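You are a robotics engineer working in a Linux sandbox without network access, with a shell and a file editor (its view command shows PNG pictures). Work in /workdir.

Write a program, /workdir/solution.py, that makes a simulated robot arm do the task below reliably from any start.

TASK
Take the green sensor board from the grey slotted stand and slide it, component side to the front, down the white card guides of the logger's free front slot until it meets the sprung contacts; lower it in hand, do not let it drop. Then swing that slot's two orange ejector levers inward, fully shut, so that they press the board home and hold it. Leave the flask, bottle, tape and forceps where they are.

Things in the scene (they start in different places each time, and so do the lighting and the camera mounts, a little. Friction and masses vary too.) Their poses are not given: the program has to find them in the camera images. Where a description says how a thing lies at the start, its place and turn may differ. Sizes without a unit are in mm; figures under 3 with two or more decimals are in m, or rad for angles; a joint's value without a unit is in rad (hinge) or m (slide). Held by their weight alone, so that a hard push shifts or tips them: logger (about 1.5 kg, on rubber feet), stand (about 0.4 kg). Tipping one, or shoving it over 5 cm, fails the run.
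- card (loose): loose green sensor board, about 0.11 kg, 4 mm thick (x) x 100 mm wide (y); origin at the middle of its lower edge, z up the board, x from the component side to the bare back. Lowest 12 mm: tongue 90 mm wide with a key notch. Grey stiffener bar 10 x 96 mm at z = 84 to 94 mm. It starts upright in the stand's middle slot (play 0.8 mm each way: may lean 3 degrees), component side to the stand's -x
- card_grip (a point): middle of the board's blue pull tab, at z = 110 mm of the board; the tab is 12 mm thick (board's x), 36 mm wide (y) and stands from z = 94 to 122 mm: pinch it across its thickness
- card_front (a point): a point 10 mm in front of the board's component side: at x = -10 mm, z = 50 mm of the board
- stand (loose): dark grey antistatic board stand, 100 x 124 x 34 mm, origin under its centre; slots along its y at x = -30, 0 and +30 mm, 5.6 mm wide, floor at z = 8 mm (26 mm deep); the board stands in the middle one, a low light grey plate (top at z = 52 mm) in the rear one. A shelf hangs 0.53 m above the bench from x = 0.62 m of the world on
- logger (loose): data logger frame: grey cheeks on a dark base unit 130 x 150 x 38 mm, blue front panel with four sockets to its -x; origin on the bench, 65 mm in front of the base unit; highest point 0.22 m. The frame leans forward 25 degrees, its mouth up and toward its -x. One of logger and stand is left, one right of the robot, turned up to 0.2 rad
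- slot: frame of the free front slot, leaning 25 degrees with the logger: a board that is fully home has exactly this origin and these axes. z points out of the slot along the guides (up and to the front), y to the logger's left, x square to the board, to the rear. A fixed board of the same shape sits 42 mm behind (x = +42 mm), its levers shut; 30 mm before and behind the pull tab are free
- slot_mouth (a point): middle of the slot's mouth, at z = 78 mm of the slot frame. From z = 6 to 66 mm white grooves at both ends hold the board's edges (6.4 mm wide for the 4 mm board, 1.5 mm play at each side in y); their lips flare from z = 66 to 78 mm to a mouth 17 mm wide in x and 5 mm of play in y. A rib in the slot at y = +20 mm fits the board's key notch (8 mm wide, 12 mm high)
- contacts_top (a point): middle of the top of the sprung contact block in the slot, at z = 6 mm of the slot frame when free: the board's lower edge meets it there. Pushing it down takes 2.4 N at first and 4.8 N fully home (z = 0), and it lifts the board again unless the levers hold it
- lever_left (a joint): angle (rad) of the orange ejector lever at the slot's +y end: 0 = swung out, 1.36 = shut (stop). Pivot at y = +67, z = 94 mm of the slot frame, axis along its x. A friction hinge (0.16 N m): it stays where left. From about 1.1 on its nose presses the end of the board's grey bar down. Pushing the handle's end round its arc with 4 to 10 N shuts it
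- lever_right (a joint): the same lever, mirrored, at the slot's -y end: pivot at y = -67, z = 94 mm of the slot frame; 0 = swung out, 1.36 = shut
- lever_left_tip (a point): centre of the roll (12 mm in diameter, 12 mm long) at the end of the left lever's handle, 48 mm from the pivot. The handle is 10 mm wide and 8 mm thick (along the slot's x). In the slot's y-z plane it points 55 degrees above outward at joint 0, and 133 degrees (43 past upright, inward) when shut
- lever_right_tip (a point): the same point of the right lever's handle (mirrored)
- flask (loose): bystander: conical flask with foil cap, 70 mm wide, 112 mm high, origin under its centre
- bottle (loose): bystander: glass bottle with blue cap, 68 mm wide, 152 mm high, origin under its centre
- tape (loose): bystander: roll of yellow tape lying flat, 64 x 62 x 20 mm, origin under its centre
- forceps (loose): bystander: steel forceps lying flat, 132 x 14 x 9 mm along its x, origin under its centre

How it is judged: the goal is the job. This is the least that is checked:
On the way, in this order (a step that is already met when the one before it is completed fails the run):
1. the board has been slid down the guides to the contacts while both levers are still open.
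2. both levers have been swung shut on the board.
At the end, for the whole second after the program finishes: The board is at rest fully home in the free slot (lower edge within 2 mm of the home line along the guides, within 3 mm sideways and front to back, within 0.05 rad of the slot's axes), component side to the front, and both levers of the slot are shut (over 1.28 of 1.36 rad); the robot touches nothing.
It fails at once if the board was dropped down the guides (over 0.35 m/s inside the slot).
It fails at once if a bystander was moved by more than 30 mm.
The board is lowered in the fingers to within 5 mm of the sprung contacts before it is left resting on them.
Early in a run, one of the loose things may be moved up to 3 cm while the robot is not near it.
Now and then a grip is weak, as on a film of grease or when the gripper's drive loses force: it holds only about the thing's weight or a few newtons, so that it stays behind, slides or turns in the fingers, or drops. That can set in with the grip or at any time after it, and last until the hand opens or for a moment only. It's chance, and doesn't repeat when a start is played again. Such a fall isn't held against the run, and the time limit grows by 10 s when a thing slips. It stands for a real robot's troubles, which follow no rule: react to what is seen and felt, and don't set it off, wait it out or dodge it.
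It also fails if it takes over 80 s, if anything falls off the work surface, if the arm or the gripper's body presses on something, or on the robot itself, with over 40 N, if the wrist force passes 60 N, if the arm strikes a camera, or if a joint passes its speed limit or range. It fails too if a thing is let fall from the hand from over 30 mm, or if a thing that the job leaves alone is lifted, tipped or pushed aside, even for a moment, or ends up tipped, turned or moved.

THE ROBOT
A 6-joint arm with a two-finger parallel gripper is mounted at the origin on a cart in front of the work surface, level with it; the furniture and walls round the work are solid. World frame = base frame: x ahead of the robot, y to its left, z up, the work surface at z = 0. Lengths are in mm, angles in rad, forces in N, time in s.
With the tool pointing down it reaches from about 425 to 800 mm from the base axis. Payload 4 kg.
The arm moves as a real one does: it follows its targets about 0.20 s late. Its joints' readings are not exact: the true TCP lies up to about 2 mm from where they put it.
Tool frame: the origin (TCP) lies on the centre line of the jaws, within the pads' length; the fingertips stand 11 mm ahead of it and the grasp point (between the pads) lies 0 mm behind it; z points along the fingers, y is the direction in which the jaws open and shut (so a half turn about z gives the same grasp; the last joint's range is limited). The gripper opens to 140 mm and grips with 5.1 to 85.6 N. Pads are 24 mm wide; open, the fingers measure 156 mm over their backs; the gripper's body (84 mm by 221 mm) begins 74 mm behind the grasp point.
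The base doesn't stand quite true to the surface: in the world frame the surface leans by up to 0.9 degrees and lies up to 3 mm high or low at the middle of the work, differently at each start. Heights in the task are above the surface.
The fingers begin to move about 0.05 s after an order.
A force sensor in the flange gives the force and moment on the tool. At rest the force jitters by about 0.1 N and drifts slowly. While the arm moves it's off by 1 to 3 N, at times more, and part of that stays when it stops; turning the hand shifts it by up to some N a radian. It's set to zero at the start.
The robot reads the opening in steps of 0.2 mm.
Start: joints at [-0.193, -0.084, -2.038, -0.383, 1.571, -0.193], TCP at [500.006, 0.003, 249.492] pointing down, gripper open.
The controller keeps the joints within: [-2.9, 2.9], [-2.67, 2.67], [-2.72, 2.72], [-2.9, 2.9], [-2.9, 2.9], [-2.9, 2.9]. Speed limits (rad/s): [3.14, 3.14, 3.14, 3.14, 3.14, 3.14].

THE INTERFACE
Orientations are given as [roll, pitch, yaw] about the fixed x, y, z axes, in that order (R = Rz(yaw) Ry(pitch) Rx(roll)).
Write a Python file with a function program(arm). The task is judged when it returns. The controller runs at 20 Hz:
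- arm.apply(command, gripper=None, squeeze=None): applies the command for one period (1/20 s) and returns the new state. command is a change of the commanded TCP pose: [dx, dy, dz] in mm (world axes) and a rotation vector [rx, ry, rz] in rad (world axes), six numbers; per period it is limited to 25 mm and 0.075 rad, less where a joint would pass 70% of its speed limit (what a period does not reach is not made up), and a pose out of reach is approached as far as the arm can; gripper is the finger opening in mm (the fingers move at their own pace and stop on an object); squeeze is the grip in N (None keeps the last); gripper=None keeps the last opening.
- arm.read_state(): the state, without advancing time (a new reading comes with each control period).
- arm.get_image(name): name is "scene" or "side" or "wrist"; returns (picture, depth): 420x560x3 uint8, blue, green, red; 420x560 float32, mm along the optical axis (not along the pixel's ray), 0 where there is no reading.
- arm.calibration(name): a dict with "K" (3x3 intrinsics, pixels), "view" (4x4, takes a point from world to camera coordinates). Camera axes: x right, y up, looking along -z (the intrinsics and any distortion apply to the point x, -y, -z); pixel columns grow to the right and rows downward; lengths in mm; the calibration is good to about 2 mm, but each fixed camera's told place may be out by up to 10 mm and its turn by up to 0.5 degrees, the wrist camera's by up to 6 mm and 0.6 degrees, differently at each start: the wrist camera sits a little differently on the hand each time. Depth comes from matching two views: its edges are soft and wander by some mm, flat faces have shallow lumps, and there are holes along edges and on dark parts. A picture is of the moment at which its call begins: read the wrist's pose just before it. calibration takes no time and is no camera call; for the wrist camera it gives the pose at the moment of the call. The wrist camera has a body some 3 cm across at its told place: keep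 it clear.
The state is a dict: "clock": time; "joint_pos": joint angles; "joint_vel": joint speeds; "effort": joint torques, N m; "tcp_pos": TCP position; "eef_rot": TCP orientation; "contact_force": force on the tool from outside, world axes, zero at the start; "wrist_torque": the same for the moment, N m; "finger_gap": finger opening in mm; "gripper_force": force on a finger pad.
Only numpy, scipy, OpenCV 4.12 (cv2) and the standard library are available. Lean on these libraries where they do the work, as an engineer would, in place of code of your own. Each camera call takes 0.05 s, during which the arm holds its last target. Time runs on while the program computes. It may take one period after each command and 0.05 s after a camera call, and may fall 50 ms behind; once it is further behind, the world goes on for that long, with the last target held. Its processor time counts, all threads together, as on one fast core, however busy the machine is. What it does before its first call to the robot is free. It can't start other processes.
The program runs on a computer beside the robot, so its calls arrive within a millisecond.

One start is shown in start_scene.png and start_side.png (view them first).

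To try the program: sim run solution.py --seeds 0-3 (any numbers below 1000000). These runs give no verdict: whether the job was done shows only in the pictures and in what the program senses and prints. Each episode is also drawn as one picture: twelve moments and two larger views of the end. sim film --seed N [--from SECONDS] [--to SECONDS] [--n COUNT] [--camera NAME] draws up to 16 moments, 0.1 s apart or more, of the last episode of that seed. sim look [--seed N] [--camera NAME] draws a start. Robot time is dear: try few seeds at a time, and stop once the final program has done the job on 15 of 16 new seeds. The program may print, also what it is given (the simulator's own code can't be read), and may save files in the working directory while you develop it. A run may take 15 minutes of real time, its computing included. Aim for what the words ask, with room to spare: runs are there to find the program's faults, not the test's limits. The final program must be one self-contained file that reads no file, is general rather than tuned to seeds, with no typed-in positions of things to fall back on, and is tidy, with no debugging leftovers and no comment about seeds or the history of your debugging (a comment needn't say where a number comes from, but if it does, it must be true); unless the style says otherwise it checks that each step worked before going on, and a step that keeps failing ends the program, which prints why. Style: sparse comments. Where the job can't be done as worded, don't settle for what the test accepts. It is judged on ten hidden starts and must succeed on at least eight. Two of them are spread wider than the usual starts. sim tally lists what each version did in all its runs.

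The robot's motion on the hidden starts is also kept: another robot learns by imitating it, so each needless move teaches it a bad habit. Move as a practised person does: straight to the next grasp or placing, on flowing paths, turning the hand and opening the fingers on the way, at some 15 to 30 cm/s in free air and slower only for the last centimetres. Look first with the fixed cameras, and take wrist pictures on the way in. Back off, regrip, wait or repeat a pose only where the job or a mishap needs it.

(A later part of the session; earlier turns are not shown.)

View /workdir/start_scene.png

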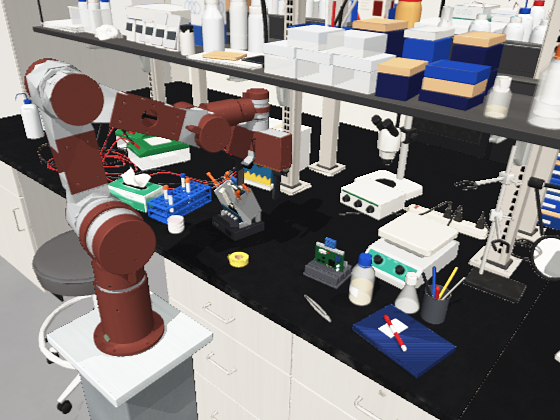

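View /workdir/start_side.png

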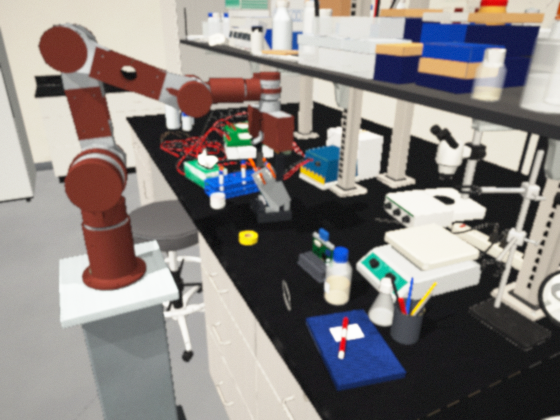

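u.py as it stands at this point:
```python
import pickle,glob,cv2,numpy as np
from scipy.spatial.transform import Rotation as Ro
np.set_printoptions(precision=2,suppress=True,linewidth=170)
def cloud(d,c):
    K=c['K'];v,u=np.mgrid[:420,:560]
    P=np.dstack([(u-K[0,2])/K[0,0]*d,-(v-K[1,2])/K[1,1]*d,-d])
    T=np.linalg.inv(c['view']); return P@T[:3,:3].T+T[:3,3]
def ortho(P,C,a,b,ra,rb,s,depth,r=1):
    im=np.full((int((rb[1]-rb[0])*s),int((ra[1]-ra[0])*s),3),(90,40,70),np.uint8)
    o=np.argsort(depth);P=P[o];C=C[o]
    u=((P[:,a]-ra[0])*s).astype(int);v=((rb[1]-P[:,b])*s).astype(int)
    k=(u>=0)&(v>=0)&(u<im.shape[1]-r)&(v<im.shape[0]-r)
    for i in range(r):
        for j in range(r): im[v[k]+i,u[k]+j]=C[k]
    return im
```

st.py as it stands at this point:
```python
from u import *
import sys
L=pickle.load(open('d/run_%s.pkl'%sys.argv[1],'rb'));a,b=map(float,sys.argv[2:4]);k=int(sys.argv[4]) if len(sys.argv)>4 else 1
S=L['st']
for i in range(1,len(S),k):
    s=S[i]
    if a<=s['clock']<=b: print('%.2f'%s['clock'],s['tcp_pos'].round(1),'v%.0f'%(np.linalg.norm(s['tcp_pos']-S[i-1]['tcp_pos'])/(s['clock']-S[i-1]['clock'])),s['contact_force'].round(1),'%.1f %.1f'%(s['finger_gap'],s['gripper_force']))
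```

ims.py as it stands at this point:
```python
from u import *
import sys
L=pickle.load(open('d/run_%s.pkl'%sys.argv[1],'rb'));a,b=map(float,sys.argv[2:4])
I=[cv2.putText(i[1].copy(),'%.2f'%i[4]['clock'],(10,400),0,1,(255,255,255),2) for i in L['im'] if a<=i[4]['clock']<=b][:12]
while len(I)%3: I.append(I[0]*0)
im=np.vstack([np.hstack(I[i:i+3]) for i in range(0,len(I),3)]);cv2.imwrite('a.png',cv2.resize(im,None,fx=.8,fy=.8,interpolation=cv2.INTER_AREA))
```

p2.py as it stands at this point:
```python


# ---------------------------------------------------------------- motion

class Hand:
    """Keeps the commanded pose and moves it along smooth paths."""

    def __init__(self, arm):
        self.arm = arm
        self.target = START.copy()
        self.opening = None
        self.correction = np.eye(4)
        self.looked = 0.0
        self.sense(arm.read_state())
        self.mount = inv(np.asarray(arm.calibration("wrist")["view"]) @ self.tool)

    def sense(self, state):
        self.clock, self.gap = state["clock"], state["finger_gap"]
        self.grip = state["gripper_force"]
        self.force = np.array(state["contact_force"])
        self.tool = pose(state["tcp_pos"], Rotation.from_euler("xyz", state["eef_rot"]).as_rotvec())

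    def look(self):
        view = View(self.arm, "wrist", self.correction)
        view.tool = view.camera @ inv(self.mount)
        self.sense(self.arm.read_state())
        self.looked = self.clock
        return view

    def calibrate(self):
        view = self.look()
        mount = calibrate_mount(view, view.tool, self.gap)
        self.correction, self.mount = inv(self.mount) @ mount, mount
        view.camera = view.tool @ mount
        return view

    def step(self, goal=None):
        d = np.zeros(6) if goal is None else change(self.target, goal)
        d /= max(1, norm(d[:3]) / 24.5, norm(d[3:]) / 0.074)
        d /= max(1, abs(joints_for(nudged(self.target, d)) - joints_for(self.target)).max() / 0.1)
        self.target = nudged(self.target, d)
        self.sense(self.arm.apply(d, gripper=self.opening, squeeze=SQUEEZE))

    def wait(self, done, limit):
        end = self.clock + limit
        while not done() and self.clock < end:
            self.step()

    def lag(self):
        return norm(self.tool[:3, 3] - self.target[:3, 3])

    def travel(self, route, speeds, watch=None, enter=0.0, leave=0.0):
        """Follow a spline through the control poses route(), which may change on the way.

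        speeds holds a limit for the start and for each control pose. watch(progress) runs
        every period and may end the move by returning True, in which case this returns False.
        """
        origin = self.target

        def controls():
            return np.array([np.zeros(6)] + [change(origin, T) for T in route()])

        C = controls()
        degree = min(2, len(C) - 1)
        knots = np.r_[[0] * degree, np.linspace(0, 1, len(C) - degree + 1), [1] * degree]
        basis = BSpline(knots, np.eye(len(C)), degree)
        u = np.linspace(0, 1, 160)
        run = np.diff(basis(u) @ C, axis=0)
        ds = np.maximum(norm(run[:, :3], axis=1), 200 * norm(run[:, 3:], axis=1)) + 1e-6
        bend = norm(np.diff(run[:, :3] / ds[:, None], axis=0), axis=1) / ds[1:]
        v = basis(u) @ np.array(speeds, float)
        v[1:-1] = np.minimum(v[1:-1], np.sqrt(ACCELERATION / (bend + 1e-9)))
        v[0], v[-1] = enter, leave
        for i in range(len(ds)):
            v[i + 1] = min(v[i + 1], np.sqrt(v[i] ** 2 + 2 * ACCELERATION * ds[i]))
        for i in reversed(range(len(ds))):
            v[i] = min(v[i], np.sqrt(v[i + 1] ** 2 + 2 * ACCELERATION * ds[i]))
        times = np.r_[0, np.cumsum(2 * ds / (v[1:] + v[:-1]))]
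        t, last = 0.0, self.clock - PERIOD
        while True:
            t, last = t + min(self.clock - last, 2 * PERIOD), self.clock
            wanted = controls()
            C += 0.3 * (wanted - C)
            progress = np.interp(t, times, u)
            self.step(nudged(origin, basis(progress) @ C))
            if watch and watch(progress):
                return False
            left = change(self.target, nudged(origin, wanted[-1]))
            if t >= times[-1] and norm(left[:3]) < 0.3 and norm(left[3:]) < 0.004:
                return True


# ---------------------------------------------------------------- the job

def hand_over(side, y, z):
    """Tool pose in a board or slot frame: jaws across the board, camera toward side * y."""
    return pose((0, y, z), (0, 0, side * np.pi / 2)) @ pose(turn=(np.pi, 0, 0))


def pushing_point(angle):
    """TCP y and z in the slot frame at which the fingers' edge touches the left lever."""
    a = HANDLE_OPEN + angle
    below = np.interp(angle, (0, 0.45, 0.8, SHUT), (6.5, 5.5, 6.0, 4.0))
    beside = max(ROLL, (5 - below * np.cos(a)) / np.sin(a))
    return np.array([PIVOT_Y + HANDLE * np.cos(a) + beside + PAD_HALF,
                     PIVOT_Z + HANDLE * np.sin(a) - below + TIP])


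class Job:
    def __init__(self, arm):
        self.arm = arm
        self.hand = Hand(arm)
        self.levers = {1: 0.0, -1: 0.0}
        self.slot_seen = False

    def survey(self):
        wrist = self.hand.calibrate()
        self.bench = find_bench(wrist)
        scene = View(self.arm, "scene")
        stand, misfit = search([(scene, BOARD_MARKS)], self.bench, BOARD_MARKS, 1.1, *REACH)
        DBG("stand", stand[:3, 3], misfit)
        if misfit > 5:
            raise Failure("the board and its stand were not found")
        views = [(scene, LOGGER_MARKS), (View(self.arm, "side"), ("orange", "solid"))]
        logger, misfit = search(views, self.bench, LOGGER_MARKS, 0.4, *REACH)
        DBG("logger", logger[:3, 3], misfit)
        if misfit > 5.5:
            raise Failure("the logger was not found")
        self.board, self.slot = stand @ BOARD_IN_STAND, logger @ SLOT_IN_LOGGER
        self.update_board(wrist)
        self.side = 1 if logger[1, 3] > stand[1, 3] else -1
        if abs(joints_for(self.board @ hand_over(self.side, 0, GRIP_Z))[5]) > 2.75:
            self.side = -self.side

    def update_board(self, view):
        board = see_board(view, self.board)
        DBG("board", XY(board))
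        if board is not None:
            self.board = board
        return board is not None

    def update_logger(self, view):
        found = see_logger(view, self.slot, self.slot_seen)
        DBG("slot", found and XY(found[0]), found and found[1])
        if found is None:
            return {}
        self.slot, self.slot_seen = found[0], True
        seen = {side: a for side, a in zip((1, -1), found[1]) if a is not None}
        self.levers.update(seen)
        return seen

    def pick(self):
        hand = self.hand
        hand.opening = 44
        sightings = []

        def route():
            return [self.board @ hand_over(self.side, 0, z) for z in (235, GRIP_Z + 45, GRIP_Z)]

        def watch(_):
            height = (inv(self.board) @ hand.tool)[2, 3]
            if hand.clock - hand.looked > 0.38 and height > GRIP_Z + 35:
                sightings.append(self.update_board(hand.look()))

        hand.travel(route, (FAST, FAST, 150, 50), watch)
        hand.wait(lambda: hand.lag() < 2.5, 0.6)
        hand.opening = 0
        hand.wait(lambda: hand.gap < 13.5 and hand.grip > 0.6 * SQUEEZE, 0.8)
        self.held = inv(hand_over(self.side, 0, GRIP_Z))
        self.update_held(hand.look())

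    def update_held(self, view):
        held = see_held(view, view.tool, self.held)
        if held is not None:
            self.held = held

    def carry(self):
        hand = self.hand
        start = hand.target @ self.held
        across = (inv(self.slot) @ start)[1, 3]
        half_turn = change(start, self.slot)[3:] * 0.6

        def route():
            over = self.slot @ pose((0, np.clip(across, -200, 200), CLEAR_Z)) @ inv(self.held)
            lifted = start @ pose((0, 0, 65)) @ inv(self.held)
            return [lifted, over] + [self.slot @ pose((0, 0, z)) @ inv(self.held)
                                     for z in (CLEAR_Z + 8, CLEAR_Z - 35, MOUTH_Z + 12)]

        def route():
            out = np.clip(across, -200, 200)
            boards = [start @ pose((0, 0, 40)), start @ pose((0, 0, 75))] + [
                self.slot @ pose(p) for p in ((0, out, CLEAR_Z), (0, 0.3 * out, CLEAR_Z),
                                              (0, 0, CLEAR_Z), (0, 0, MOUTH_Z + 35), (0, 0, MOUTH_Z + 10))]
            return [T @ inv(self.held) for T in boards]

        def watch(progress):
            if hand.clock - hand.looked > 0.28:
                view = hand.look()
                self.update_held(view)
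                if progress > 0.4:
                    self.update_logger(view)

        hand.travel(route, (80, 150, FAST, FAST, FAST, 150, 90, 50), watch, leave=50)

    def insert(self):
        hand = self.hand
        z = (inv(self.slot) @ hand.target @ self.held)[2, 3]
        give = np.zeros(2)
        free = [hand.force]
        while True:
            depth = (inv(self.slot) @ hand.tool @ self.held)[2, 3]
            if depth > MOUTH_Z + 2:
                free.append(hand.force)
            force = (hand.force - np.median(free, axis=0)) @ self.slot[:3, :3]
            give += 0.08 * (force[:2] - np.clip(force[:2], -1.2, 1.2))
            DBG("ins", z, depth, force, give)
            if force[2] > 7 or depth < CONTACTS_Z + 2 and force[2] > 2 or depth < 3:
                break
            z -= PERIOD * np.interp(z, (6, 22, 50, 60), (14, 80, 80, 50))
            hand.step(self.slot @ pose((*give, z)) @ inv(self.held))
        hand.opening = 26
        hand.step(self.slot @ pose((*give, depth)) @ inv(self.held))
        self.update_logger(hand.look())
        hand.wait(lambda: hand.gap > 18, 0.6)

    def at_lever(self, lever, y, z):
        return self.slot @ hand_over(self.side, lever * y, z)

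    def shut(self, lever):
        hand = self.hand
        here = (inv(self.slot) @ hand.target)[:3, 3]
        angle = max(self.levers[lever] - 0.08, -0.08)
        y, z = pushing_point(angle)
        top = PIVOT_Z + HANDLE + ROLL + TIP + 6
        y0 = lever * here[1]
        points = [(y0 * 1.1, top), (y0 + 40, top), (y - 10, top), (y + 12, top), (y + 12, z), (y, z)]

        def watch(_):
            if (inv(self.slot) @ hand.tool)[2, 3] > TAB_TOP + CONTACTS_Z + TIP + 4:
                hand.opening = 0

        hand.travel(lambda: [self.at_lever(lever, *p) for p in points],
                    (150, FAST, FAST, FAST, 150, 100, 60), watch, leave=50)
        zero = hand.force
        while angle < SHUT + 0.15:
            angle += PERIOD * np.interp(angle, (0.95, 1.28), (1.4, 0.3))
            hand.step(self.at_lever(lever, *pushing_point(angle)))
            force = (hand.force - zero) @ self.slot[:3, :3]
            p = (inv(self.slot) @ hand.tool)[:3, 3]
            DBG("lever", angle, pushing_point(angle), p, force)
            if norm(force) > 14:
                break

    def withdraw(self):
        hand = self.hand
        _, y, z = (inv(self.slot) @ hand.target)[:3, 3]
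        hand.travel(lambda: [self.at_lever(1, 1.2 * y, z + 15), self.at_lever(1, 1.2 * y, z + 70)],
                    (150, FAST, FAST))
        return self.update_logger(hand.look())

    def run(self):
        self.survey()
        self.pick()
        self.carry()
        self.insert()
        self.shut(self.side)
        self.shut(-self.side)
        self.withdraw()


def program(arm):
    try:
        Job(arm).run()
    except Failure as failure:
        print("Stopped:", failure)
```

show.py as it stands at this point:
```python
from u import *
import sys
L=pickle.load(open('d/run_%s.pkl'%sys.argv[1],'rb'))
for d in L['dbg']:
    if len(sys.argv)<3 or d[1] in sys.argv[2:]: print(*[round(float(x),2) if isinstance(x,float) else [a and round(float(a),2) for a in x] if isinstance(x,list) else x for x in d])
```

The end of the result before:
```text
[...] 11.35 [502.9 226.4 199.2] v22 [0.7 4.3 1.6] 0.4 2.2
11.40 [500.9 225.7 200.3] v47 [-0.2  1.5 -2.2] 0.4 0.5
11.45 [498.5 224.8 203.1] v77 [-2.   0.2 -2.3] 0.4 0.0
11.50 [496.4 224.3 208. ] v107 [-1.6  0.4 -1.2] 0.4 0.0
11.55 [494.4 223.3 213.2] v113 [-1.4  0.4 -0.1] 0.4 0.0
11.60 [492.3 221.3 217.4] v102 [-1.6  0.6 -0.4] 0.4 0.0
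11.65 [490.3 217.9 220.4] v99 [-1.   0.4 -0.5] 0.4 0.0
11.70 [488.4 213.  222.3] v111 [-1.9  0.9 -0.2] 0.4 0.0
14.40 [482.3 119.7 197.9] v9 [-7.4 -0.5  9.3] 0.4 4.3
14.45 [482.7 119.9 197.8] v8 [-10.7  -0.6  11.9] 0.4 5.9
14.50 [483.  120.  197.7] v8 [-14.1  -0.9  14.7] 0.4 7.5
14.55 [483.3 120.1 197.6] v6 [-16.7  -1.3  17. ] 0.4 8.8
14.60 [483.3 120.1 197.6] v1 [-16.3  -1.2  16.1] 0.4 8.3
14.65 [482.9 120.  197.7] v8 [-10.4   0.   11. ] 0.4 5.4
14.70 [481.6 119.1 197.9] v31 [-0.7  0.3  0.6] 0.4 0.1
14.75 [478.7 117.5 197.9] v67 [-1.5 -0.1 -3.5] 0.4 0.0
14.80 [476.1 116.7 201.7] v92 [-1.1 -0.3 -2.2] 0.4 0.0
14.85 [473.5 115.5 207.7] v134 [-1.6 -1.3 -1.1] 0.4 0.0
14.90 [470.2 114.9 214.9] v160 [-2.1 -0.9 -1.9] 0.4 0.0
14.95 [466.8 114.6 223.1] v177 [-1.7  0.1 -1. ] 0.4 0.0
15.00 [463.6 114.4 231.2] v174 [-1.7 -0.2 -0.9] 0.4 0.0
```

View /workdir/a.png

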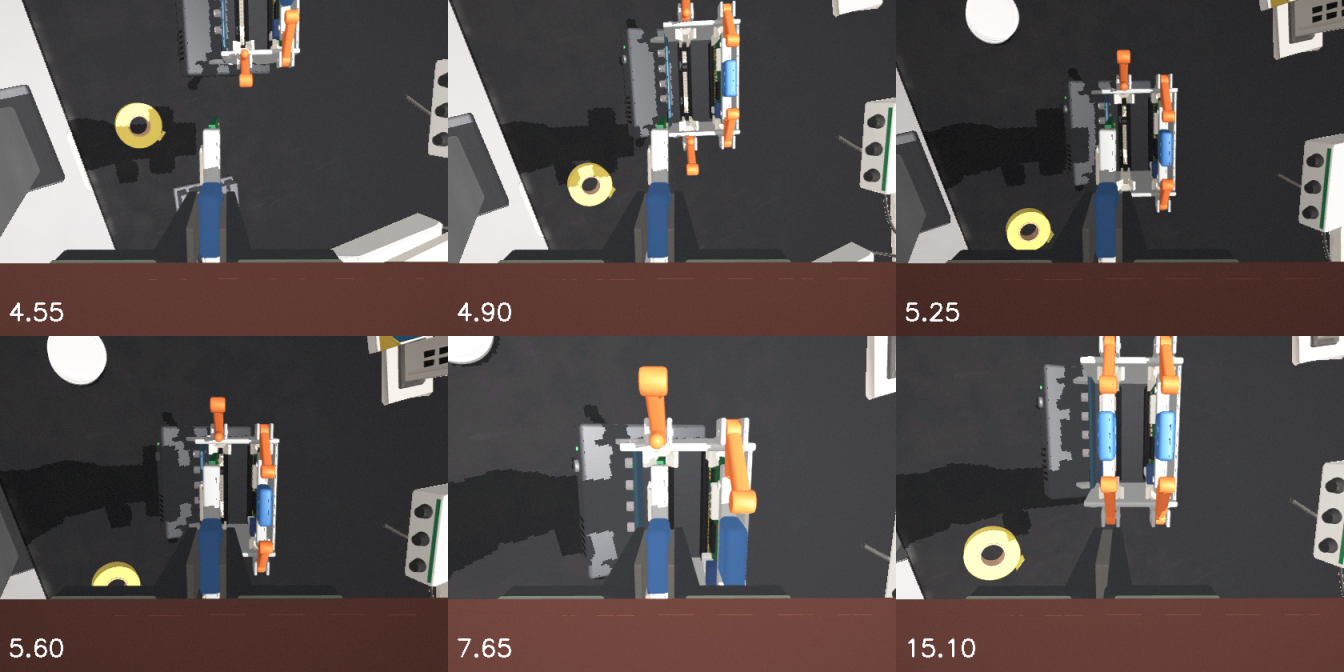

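```bash
cd /workdir; python3 - <<'E'
s=open('p2.py').read()
a=s.index("        across = (inv");b=s.index("        def watch(progress):\n            if hand.clock - hand.looked > 0.28")
s=s[:a]+'''
        def route():
            above = self.slot @ pose((0, 0, CLEAR_Z))
            way = change(start, above)
            risen = max(0.1, 1 - 210 / norm(way[:2]))
            boards = [start @ pose((0, 0, z)) for z in (40, 75)]
            for share in (risen, 0.7 + 0.3 * risen):
                boards.append(nudged(start, way * (share, share, 1, *[max(share, 0.5)] * 3)))
            boards += [above] + [self.slot @ pose((0, 0, MOUTH_Z + z)) for z in (35, 10)]
            return [T @ inv(self.held) for T in boards]

'''+s[b:]
s=s.replace("(0, 0.45, 0.8, SHUT), (6.5, 5.5, 6.0, 4.0)","(0, 0.45, 0.8, SHUT, 1.6), (7.0, 5.5, 5.5, 4.0, 1.5)")
s=s.replace("SHUT + 0.15:","SHUT + 0.22:").replace("(0.95, 1.28), (1.4, 0.3)","(0.3, 0.6, 1.0, 1.32), (1.0, 1.4, 1.4, 0.3)")
s=s.replace("""            if norm(force) > 14:
                break
""","""            if norm(force) > 14:
                break
        hand.step(self.at_lever(lever, *pushing_point(angle - 0.15)))
""")
open('p2.py','w').write(s)
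E
cat > summ.py <<'E'
from u import *
import sys,re
txt=sys.stdin.read();open('runs.log','a').write(txt)
for blk in re.split(r'(?=^seed \d+: )',txt,flags=re.M):
    m=re.search(r'key (\d+)',blk)
    if not m: print(blk[:1500]);continue
    print(' | '.join(l.strip().replace('peaks (forces smoothed over 0.04 s; joint_speed as a share of its limit): ','') for l in blk.splitlines() if 'drawn' not in l and 'printed' not in l))
    L=pickle.load(open('d/run_%s.pkl'%m[1],'rb'));D=L['dbg'];g=lambda n:[d for d in D if d[1]==n]
    q=np.array([s['joint_pos'] for s in L['st']])
    try:
        h=np.array([d[2] for d in g('held')]);print('    q3 %.2f q6 %.2f'%(q[:,2].min(),abs(q[:,5]).max()),'held',abs(h).max(0)*[1,1,57],'sup',min(d[3][0] for d in g('held')),'board',''.join('-+'[d[2] is not None] for d in g('board')),'slot',''.join('-+'[d[2] is not None] for d in g('slot')),'weak',sum(1 for s in L['st'] if 10<s['finger_gap']<12.6 and 0<s['gripper_force']<40))
        S=np.array([d[2] for d in g('slot') if d[2] is not None])
        print('    ins F',abs(np.array([d[4] for d in g('ins')])).max(0),'end %.1f'%g('ins')[-1][3],g('ins')[-1][5],'slotvar',np.ptp(S,axis=0),'lever F',abs(np.array([d[5] for d in g('lever')])).max(0),'final',[a and round(float(a),3) for a in g('slot')[-1][3]],[d[2] for d in g('seat')])
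    except Exception as e: print('    ',repr(e))
E
cat p1.py p2.py rec.py > dev.py; sim run dev.py --seeds 6-13 | python3 summ.py
```

```text

seed 6: ran (16.96 s, 0.06 s of it while the program computed) | {'wrist_N': 17.71, 'joint_speed': 0.53} | key 354907
    q3 -2.37 q6 1.82 held [0.29 0.91 0.2 ] sup 191.0 board +++++ slot --+++++ weak 0
    ins F [0.65 0.93 2.69] end 5.3 [0. 0.] slotvar [0.8  0.42 0.34 0.24] lever F [ 4.02  6.85 15.14] final [1.359, 1.363] []
seed 7: ran (16.15 s) | {'wrist_N': 18.42, 'joint_speed': 0.48} | key 369132
    q3 -2.34 q6 1.51 held [0.37 0.79 0.3 ] sup 126.0 board +++++ slot -+++++ weak 0
    ins F [1.18 0.87 2.61] end 5.9 [0. 0.] slotvar [0.79 0.52 0.63 0.45] lever F [ 3.48  6.38 15.4 ] final [1.363, 1.36] []
seed 8: ran (17.17 s, 0.07 s of it while the program computed) | {'wrist_N': 16.54, 'joint_speed': 0.51} | key 383149
    q3 -2.31 q6 1.72 held [ 5.97 36.34 11.9 ] sup 0.0 board +++++ slot -++++++++ weak 7
    ins F [0.94 0.72 0.87] end 2.7 [0. 0.] slotvar [0.63 2.09 0.75 0.36] lever F [ 4.3   5.54 14.54] final [1.357, 1.362] []
seed 9: ran (16.52 s, 0.07 s of it while the program computed) | {'wrist_N': 18.94, 'joint_speed': 0.5} | key 356177
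    q3 -2.32 q6 1.75 held [1.23 0.7  0.34] sup 63.0 board +++-++ slot -+-++++ weak 0
    ins F [1.22 3.54 3.09] end 5.8 [0.   0.94] slotvar [0.32 0.25 0.21 0.43] lever F [ 3.69  7.85 15.47] final [1.355, 1.362] []
seed 10: ran (16.63 s, 0.08 s of it while the program computed) | {'wrist_N': 17.54, 'joint_speed': 0.55} | key 375016
    q3 -2.47 q6 2.37 held [0.32 0.43 0.21] sup 121.0 board +++-++ slot -++++++ weak 0
    ins F [0.81 1.01 2.61] end 5.9 [0. 0.] slotvar [0.51 0.73 0.7  0.3 ] lever F [ 3.99  6.32 15.87] final [1.356, 1.359] []
seed 11: ran (16.8 s) | {'wrist_N': 17.18, 'joint_speed': 0.49} | key 348959
    q3 -2.64 q6 2.63 held [0.26 0.52 0.24] sup 187.0 board +--++++ slot -+++++ weak 0
    ins F [0.88 0.61 2.97] end 6.2 [0. 0.] slotvar [1.23 2.07 1.15 0.77] lever F [ 3.32  6.41 14.71] final [1.354, 1.358] []
seed 12: ran (16.65 s, 0.05 s of it while the program computed) | {'wrist_N': 17.94, 'joint_speed': 0.47} | key 366855
    q3 -2.42 q6 2.32 held [0.22 0.78 0.3 ] sup 127.0 board ++++++ slot ++++++ weak 0
    ins F [1.19 0.77 2.03] end 5.9 [0. 0.] slotvar [0.84 0.5  0.38 0.38] lever F [ 3.6   5.75 14.51] final [1.353, 1.36] []
seed 13: ran (16.6 s, 0.05 s of it while the program computed) | {'wrist_N': 17.22, 'joint_speed': 0.56} | key 373886 | 8 run
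    q3 -2.55 q6 1.94 held [0.66 0.79 0.19] sup 102.0 board ---+++ slot -+++++ weak 0
    ins F [0.81 1.55 2.29] end 5.8 [ 0.   -0.03] slotvar [0.35 0.21 0.33 0.12] lever F [ 3.76  6.14 14.95] final [1.365, 1.354] []
```

```bash
cd /workdir; python3 show.py 383149 held slot; python3 st.py 383149 2.6 5.2; python3 ims.py 383149 2.5 20; ls -t pics | head -9; cp $(ls -t pics/film_*_8.png | head -1) b.png; python3 st.py 366855 2 4 3;  python3 show.py 356177 held
```

View /workdir/a.png

View /workdir/b.png

```text
2.7 held [-0.27 -0.3   0.  ] [184.   0.  25.]
3.05 held [-0.21 -4.88 -0.  ] [182.   0.  21.]
3.4 held [  1.46 -21.85   0.01] [46.  0. 23.]
3.75 held [  0.31 -32.14  -0.07] [18.  0. 12.]
4.1 held [ 0.11 -0.7  -0.  ] [9. 0. 0.]
4.1 slot None None
4.45 held [0. 0. 0.] [0. 0. 0.]
4.45 slot [628.86 179.67  74.03   2.47] [None, 0.12]
4.8 held [0. 0. 0.] [0. 0. 0.]
4.8 slot [628.51 178.69  73.75   2.54] [0.09, 0.14]
5.15 held [  4.03 -36.34   0.05] [26.  0.  0.]
5.15 slot [628.25 177.95  73.46   2.51] [0.09, None]
5.5 held [ 4.17 11.36  0.21] [31.  0.  0.]
5.5 slot [628.26 177.59  73.79   2.54] [0.09, None]
5.85 held [5.97 5.93 0.15] [11.  0.  0.]
5.85 slot [628.28 177.79  73.67   2.54] [0.09, None]
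6.2 held [0. 0. 0.] [0. 0. 0.]
6.2 slot [628.23 177.86  73.84   2.49] [0.09, None]
8.2 slot [628.52 177.91  74.06   2.51] [0.09, None]
15.8 slot [628.52 177.91  74.2    2.83] [1.36, 1.36]
2.60 [486.5 -87.8 113.6] v4 [5.6 0.6 0.1] 19.9 0.0
2.65 [486.6 -87.9 113.5] v3 [5.3 0.6 0.8] 11.8 50.0
2.75 [486.7 -87.9 113.5] v2 [5.1 0.6 1.8] 11.8 50.0
2.80 [486.8 -87.9 113.5] v0 [5.5 0.5 1.7] 11.8 50.0
2.85 [486.6 -87.9 113.5] v4 [6.  0.1 0.2] 12.0 11.8
2.90 [485.7 -87.7 113.7] v18 [ 6.1  0.  -1.7] 12.0 5.3
2.95 [485.2 -87.4 115.1] v32 [ 6.6  0.1 -2.1] 12.0 4.8
3.00 [485.4 -87.5 118.4] v66 [ 6.2 -0.3 -1.8] 12.0 4.8
3.10 [486.3 -87.8 127.5] v91 [ 5.7  0.  -0. ] 12.0 4.8
3.15 [486.2 -87.9 131.7] v85 [ 6.2  0.8 -1.3] 12.0 4.8
3.20 [485.4 -87.6 137. ] v107 [ 5.6  1.1 -2.5] 12.0 4.8
3.25 [485.7 -87.5 144.8] v156 [ 5.9  0.9 -1.8] 5.9 0.0
3.30 [486.5 -88.  154. ] v184 [ 6.   0.8 -0.8] 2.0 0.0
3.35 [486.9 -88.1 163.2] v184 [ 6.8  0.3 -0.8] 0.7 0.0
3.45 [486.8 -86.6 181.4] v183 [5.3 0.9 0.4] 0.4 0.0
3.50 [486.3 -85.1 189.6] v168 [ 6.7 -0.2 -1.3] 0.4 0.0
3.55 [484.1 -82.6 199.2] v203 [ 5.7 -0.1 -4. ] 0.4 0.0
3.60 [483.2 -78.7 213.7] v302 [ 6.   1.3 -1.2] 0.4 0.0
3.65 [483.4 -75.2 231.3] v359 [6.9 0.  1.4] 0.4 0.0
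3.70 [482.9 -71.3 248.3] v348 [ 6.6 -0.6  1.9] 0.4 0.0
3.80 [480.5 -61.6 277.1] v305 [6.2 1.1 1.6] 0.4 0.0
3.85 [479.2 -57.2 288.2] v241 [ 7.7 -1.6  0.4] 0.4 0.0
3.90 [477.5 -50.3 298.2] v245 [ 6.8 -1.3 -1.1] 0.4 0.0
3.95 [477.  -41.4 309.4] v287 [6.8 0.7 0.3] 0.4 0.0
4.00 [477.1 -32.5 320.2] v279 [5.1 0.2 1.4] 0.4 0.0
4.05 [477.2 -22.4 328.9] v266 [5.3 1.5 2.6] 0.4 0.0
4.15 [477.8  -0.1 339.3] v246 [5.1 2.2 1.3] 0.4 0.0
4.20 [478.5   8.9 342.4] v192 [ 4.3 -1.8  1.4] 0.4 0.0
4.25 [480.   21.1 344.4] v248 [ 6.1 -0.1  0.7] 0.4 0.0
4.30 [481.5  34.8 345.7] v277 [5.6 1.  1. ] 0.4 0.0
4.35 [483.2  47.8 346.4] v263 [5.2 1.1 1. ] 0.4 0.0
4.40 [484.8  61.  346.4] v266 [5.7 1.7 1.2] 0.4 0.0
4.50 [487.4  85.9 345.6] v250 [5.8 2.4 1. ] 0.4 0.0
4.55 [488.9  95.7 345.5] v199 [ 4.6 -0.5  1.1] 0.4 0.0
4.60 [491.5 108.1 345.8] v254 [5.2 1.2 3.2] 0.4 0.0
4.65 [494.4 121.1 345.2] v266 [5.6 2.2 2. ] 0.4 0.0
4.70 [497.4 132.6 343.7] v238 [5.5 2.8 1.3] 0.4 0.0
4.75 [500.1 142.9 341.3] v219 [5.6 2.8 0.6] 0.4 0.0
4.85 [505.4 158.  335.1] v171 [6.3 2.7 2.1] 0.4 0.0
4.90 [507.8 162.8 331.9] v124 [5.3 2.  1.9] 0.4 0.0
4.95 [511.  166.4 328.5] v120 [5.1 3.1 2.6] 0.4 0.0
5.00 [513.9 168.5 323. ] v131 [5.3 1.7 1.6] 0.4 0.0
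5.05 [516.5 170.  317. ] v133 [5.  1.7 1.3] 0.4 0.0
5.10 [519.  170.9 311.7] v118 [5.3 1.8 0.9] 0.4 0.0
5.20 [523.5 171.7 302.6] v102 [6.  1.6 1.3] 0.4 0.0
film_32_13.png
film_32_12.png
film_32_11.png
film_32_10.png
film_32_9.png
film_32_8.png
film_32_7.png
film_32_6.png
film_24_3.png
2.10 [463.3 -34.9 215.7] v80 [ 2.4 -0.4  0.3] 44.0 0.0
2.25 [463.2 -36.2 199. ] v136 [ 1.8 -0.7  0.5] 44.0 0.0
2.45 [463.5 -36.6 170.3] v128 [ 1.7 -0.7  0.3] 44.0 0.0
2.60 [463.  -36.6 148.9] v128 [ 1.5 -0.5 -0.8] 44.0 0.0
2.75 [463.4 -36.7 133.8] v91 [ 1.3 -0.9 -0.3] 44.0 0.0
2.90 [463.4 -36.8 122.8] v64 [ 1.8 -1.  -0.1] 44.0 0.0
3.05 [463.  -36.7 117.3] v22 [ 1.6 -0.9 -0.4] 44.0 0.0
3.20 [463.  -36.7 116.1] v6 [ 1.7 -0.9  0.1] 30.2 0.0
3.40 [463.  -36.7 115.7] v1 [ 0.7 -0.5  2.4] 11.8 50.0
3.55 [461.8 -36.5 115.8] v21 [ 1.7 -0.9 -1.7] 11.8 50.0
3.75 [461.8 -36.2 129.1] v93 [ 1.3 -0.2 -0.9] 11.8 50.0
3.90 [460.9 -36.  145.5] v144 [ 1.   0.7 -2.9] 11.8 50.0
3.05 held [ 0.6 -0.7 -0. ] [96.  0.  0.]
3.4 held [0.33 0.06 0.  ] [93.  0.  0.]
3.75 held [ 0.01 -0.05 -0.  ] [100.   0.   0.]
4.1 held [0.86 0.09 0.01] [102.   0.   9.]
4.45 held [-0.75  0.03  0.  ] [127.   0.  10.]
4.8 held [ 1.23  0.04 -0.  ] [94.  0.  7.]
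5.15 held [-0.46 -0.16 -0.  ] [63.  0. 11.]
5.5 held [-0.47  0.14  0.01] [72.  0. 11.]
5.85 held [ 0.74 -0.06 -0.  ] [70.  0.  8.]
```

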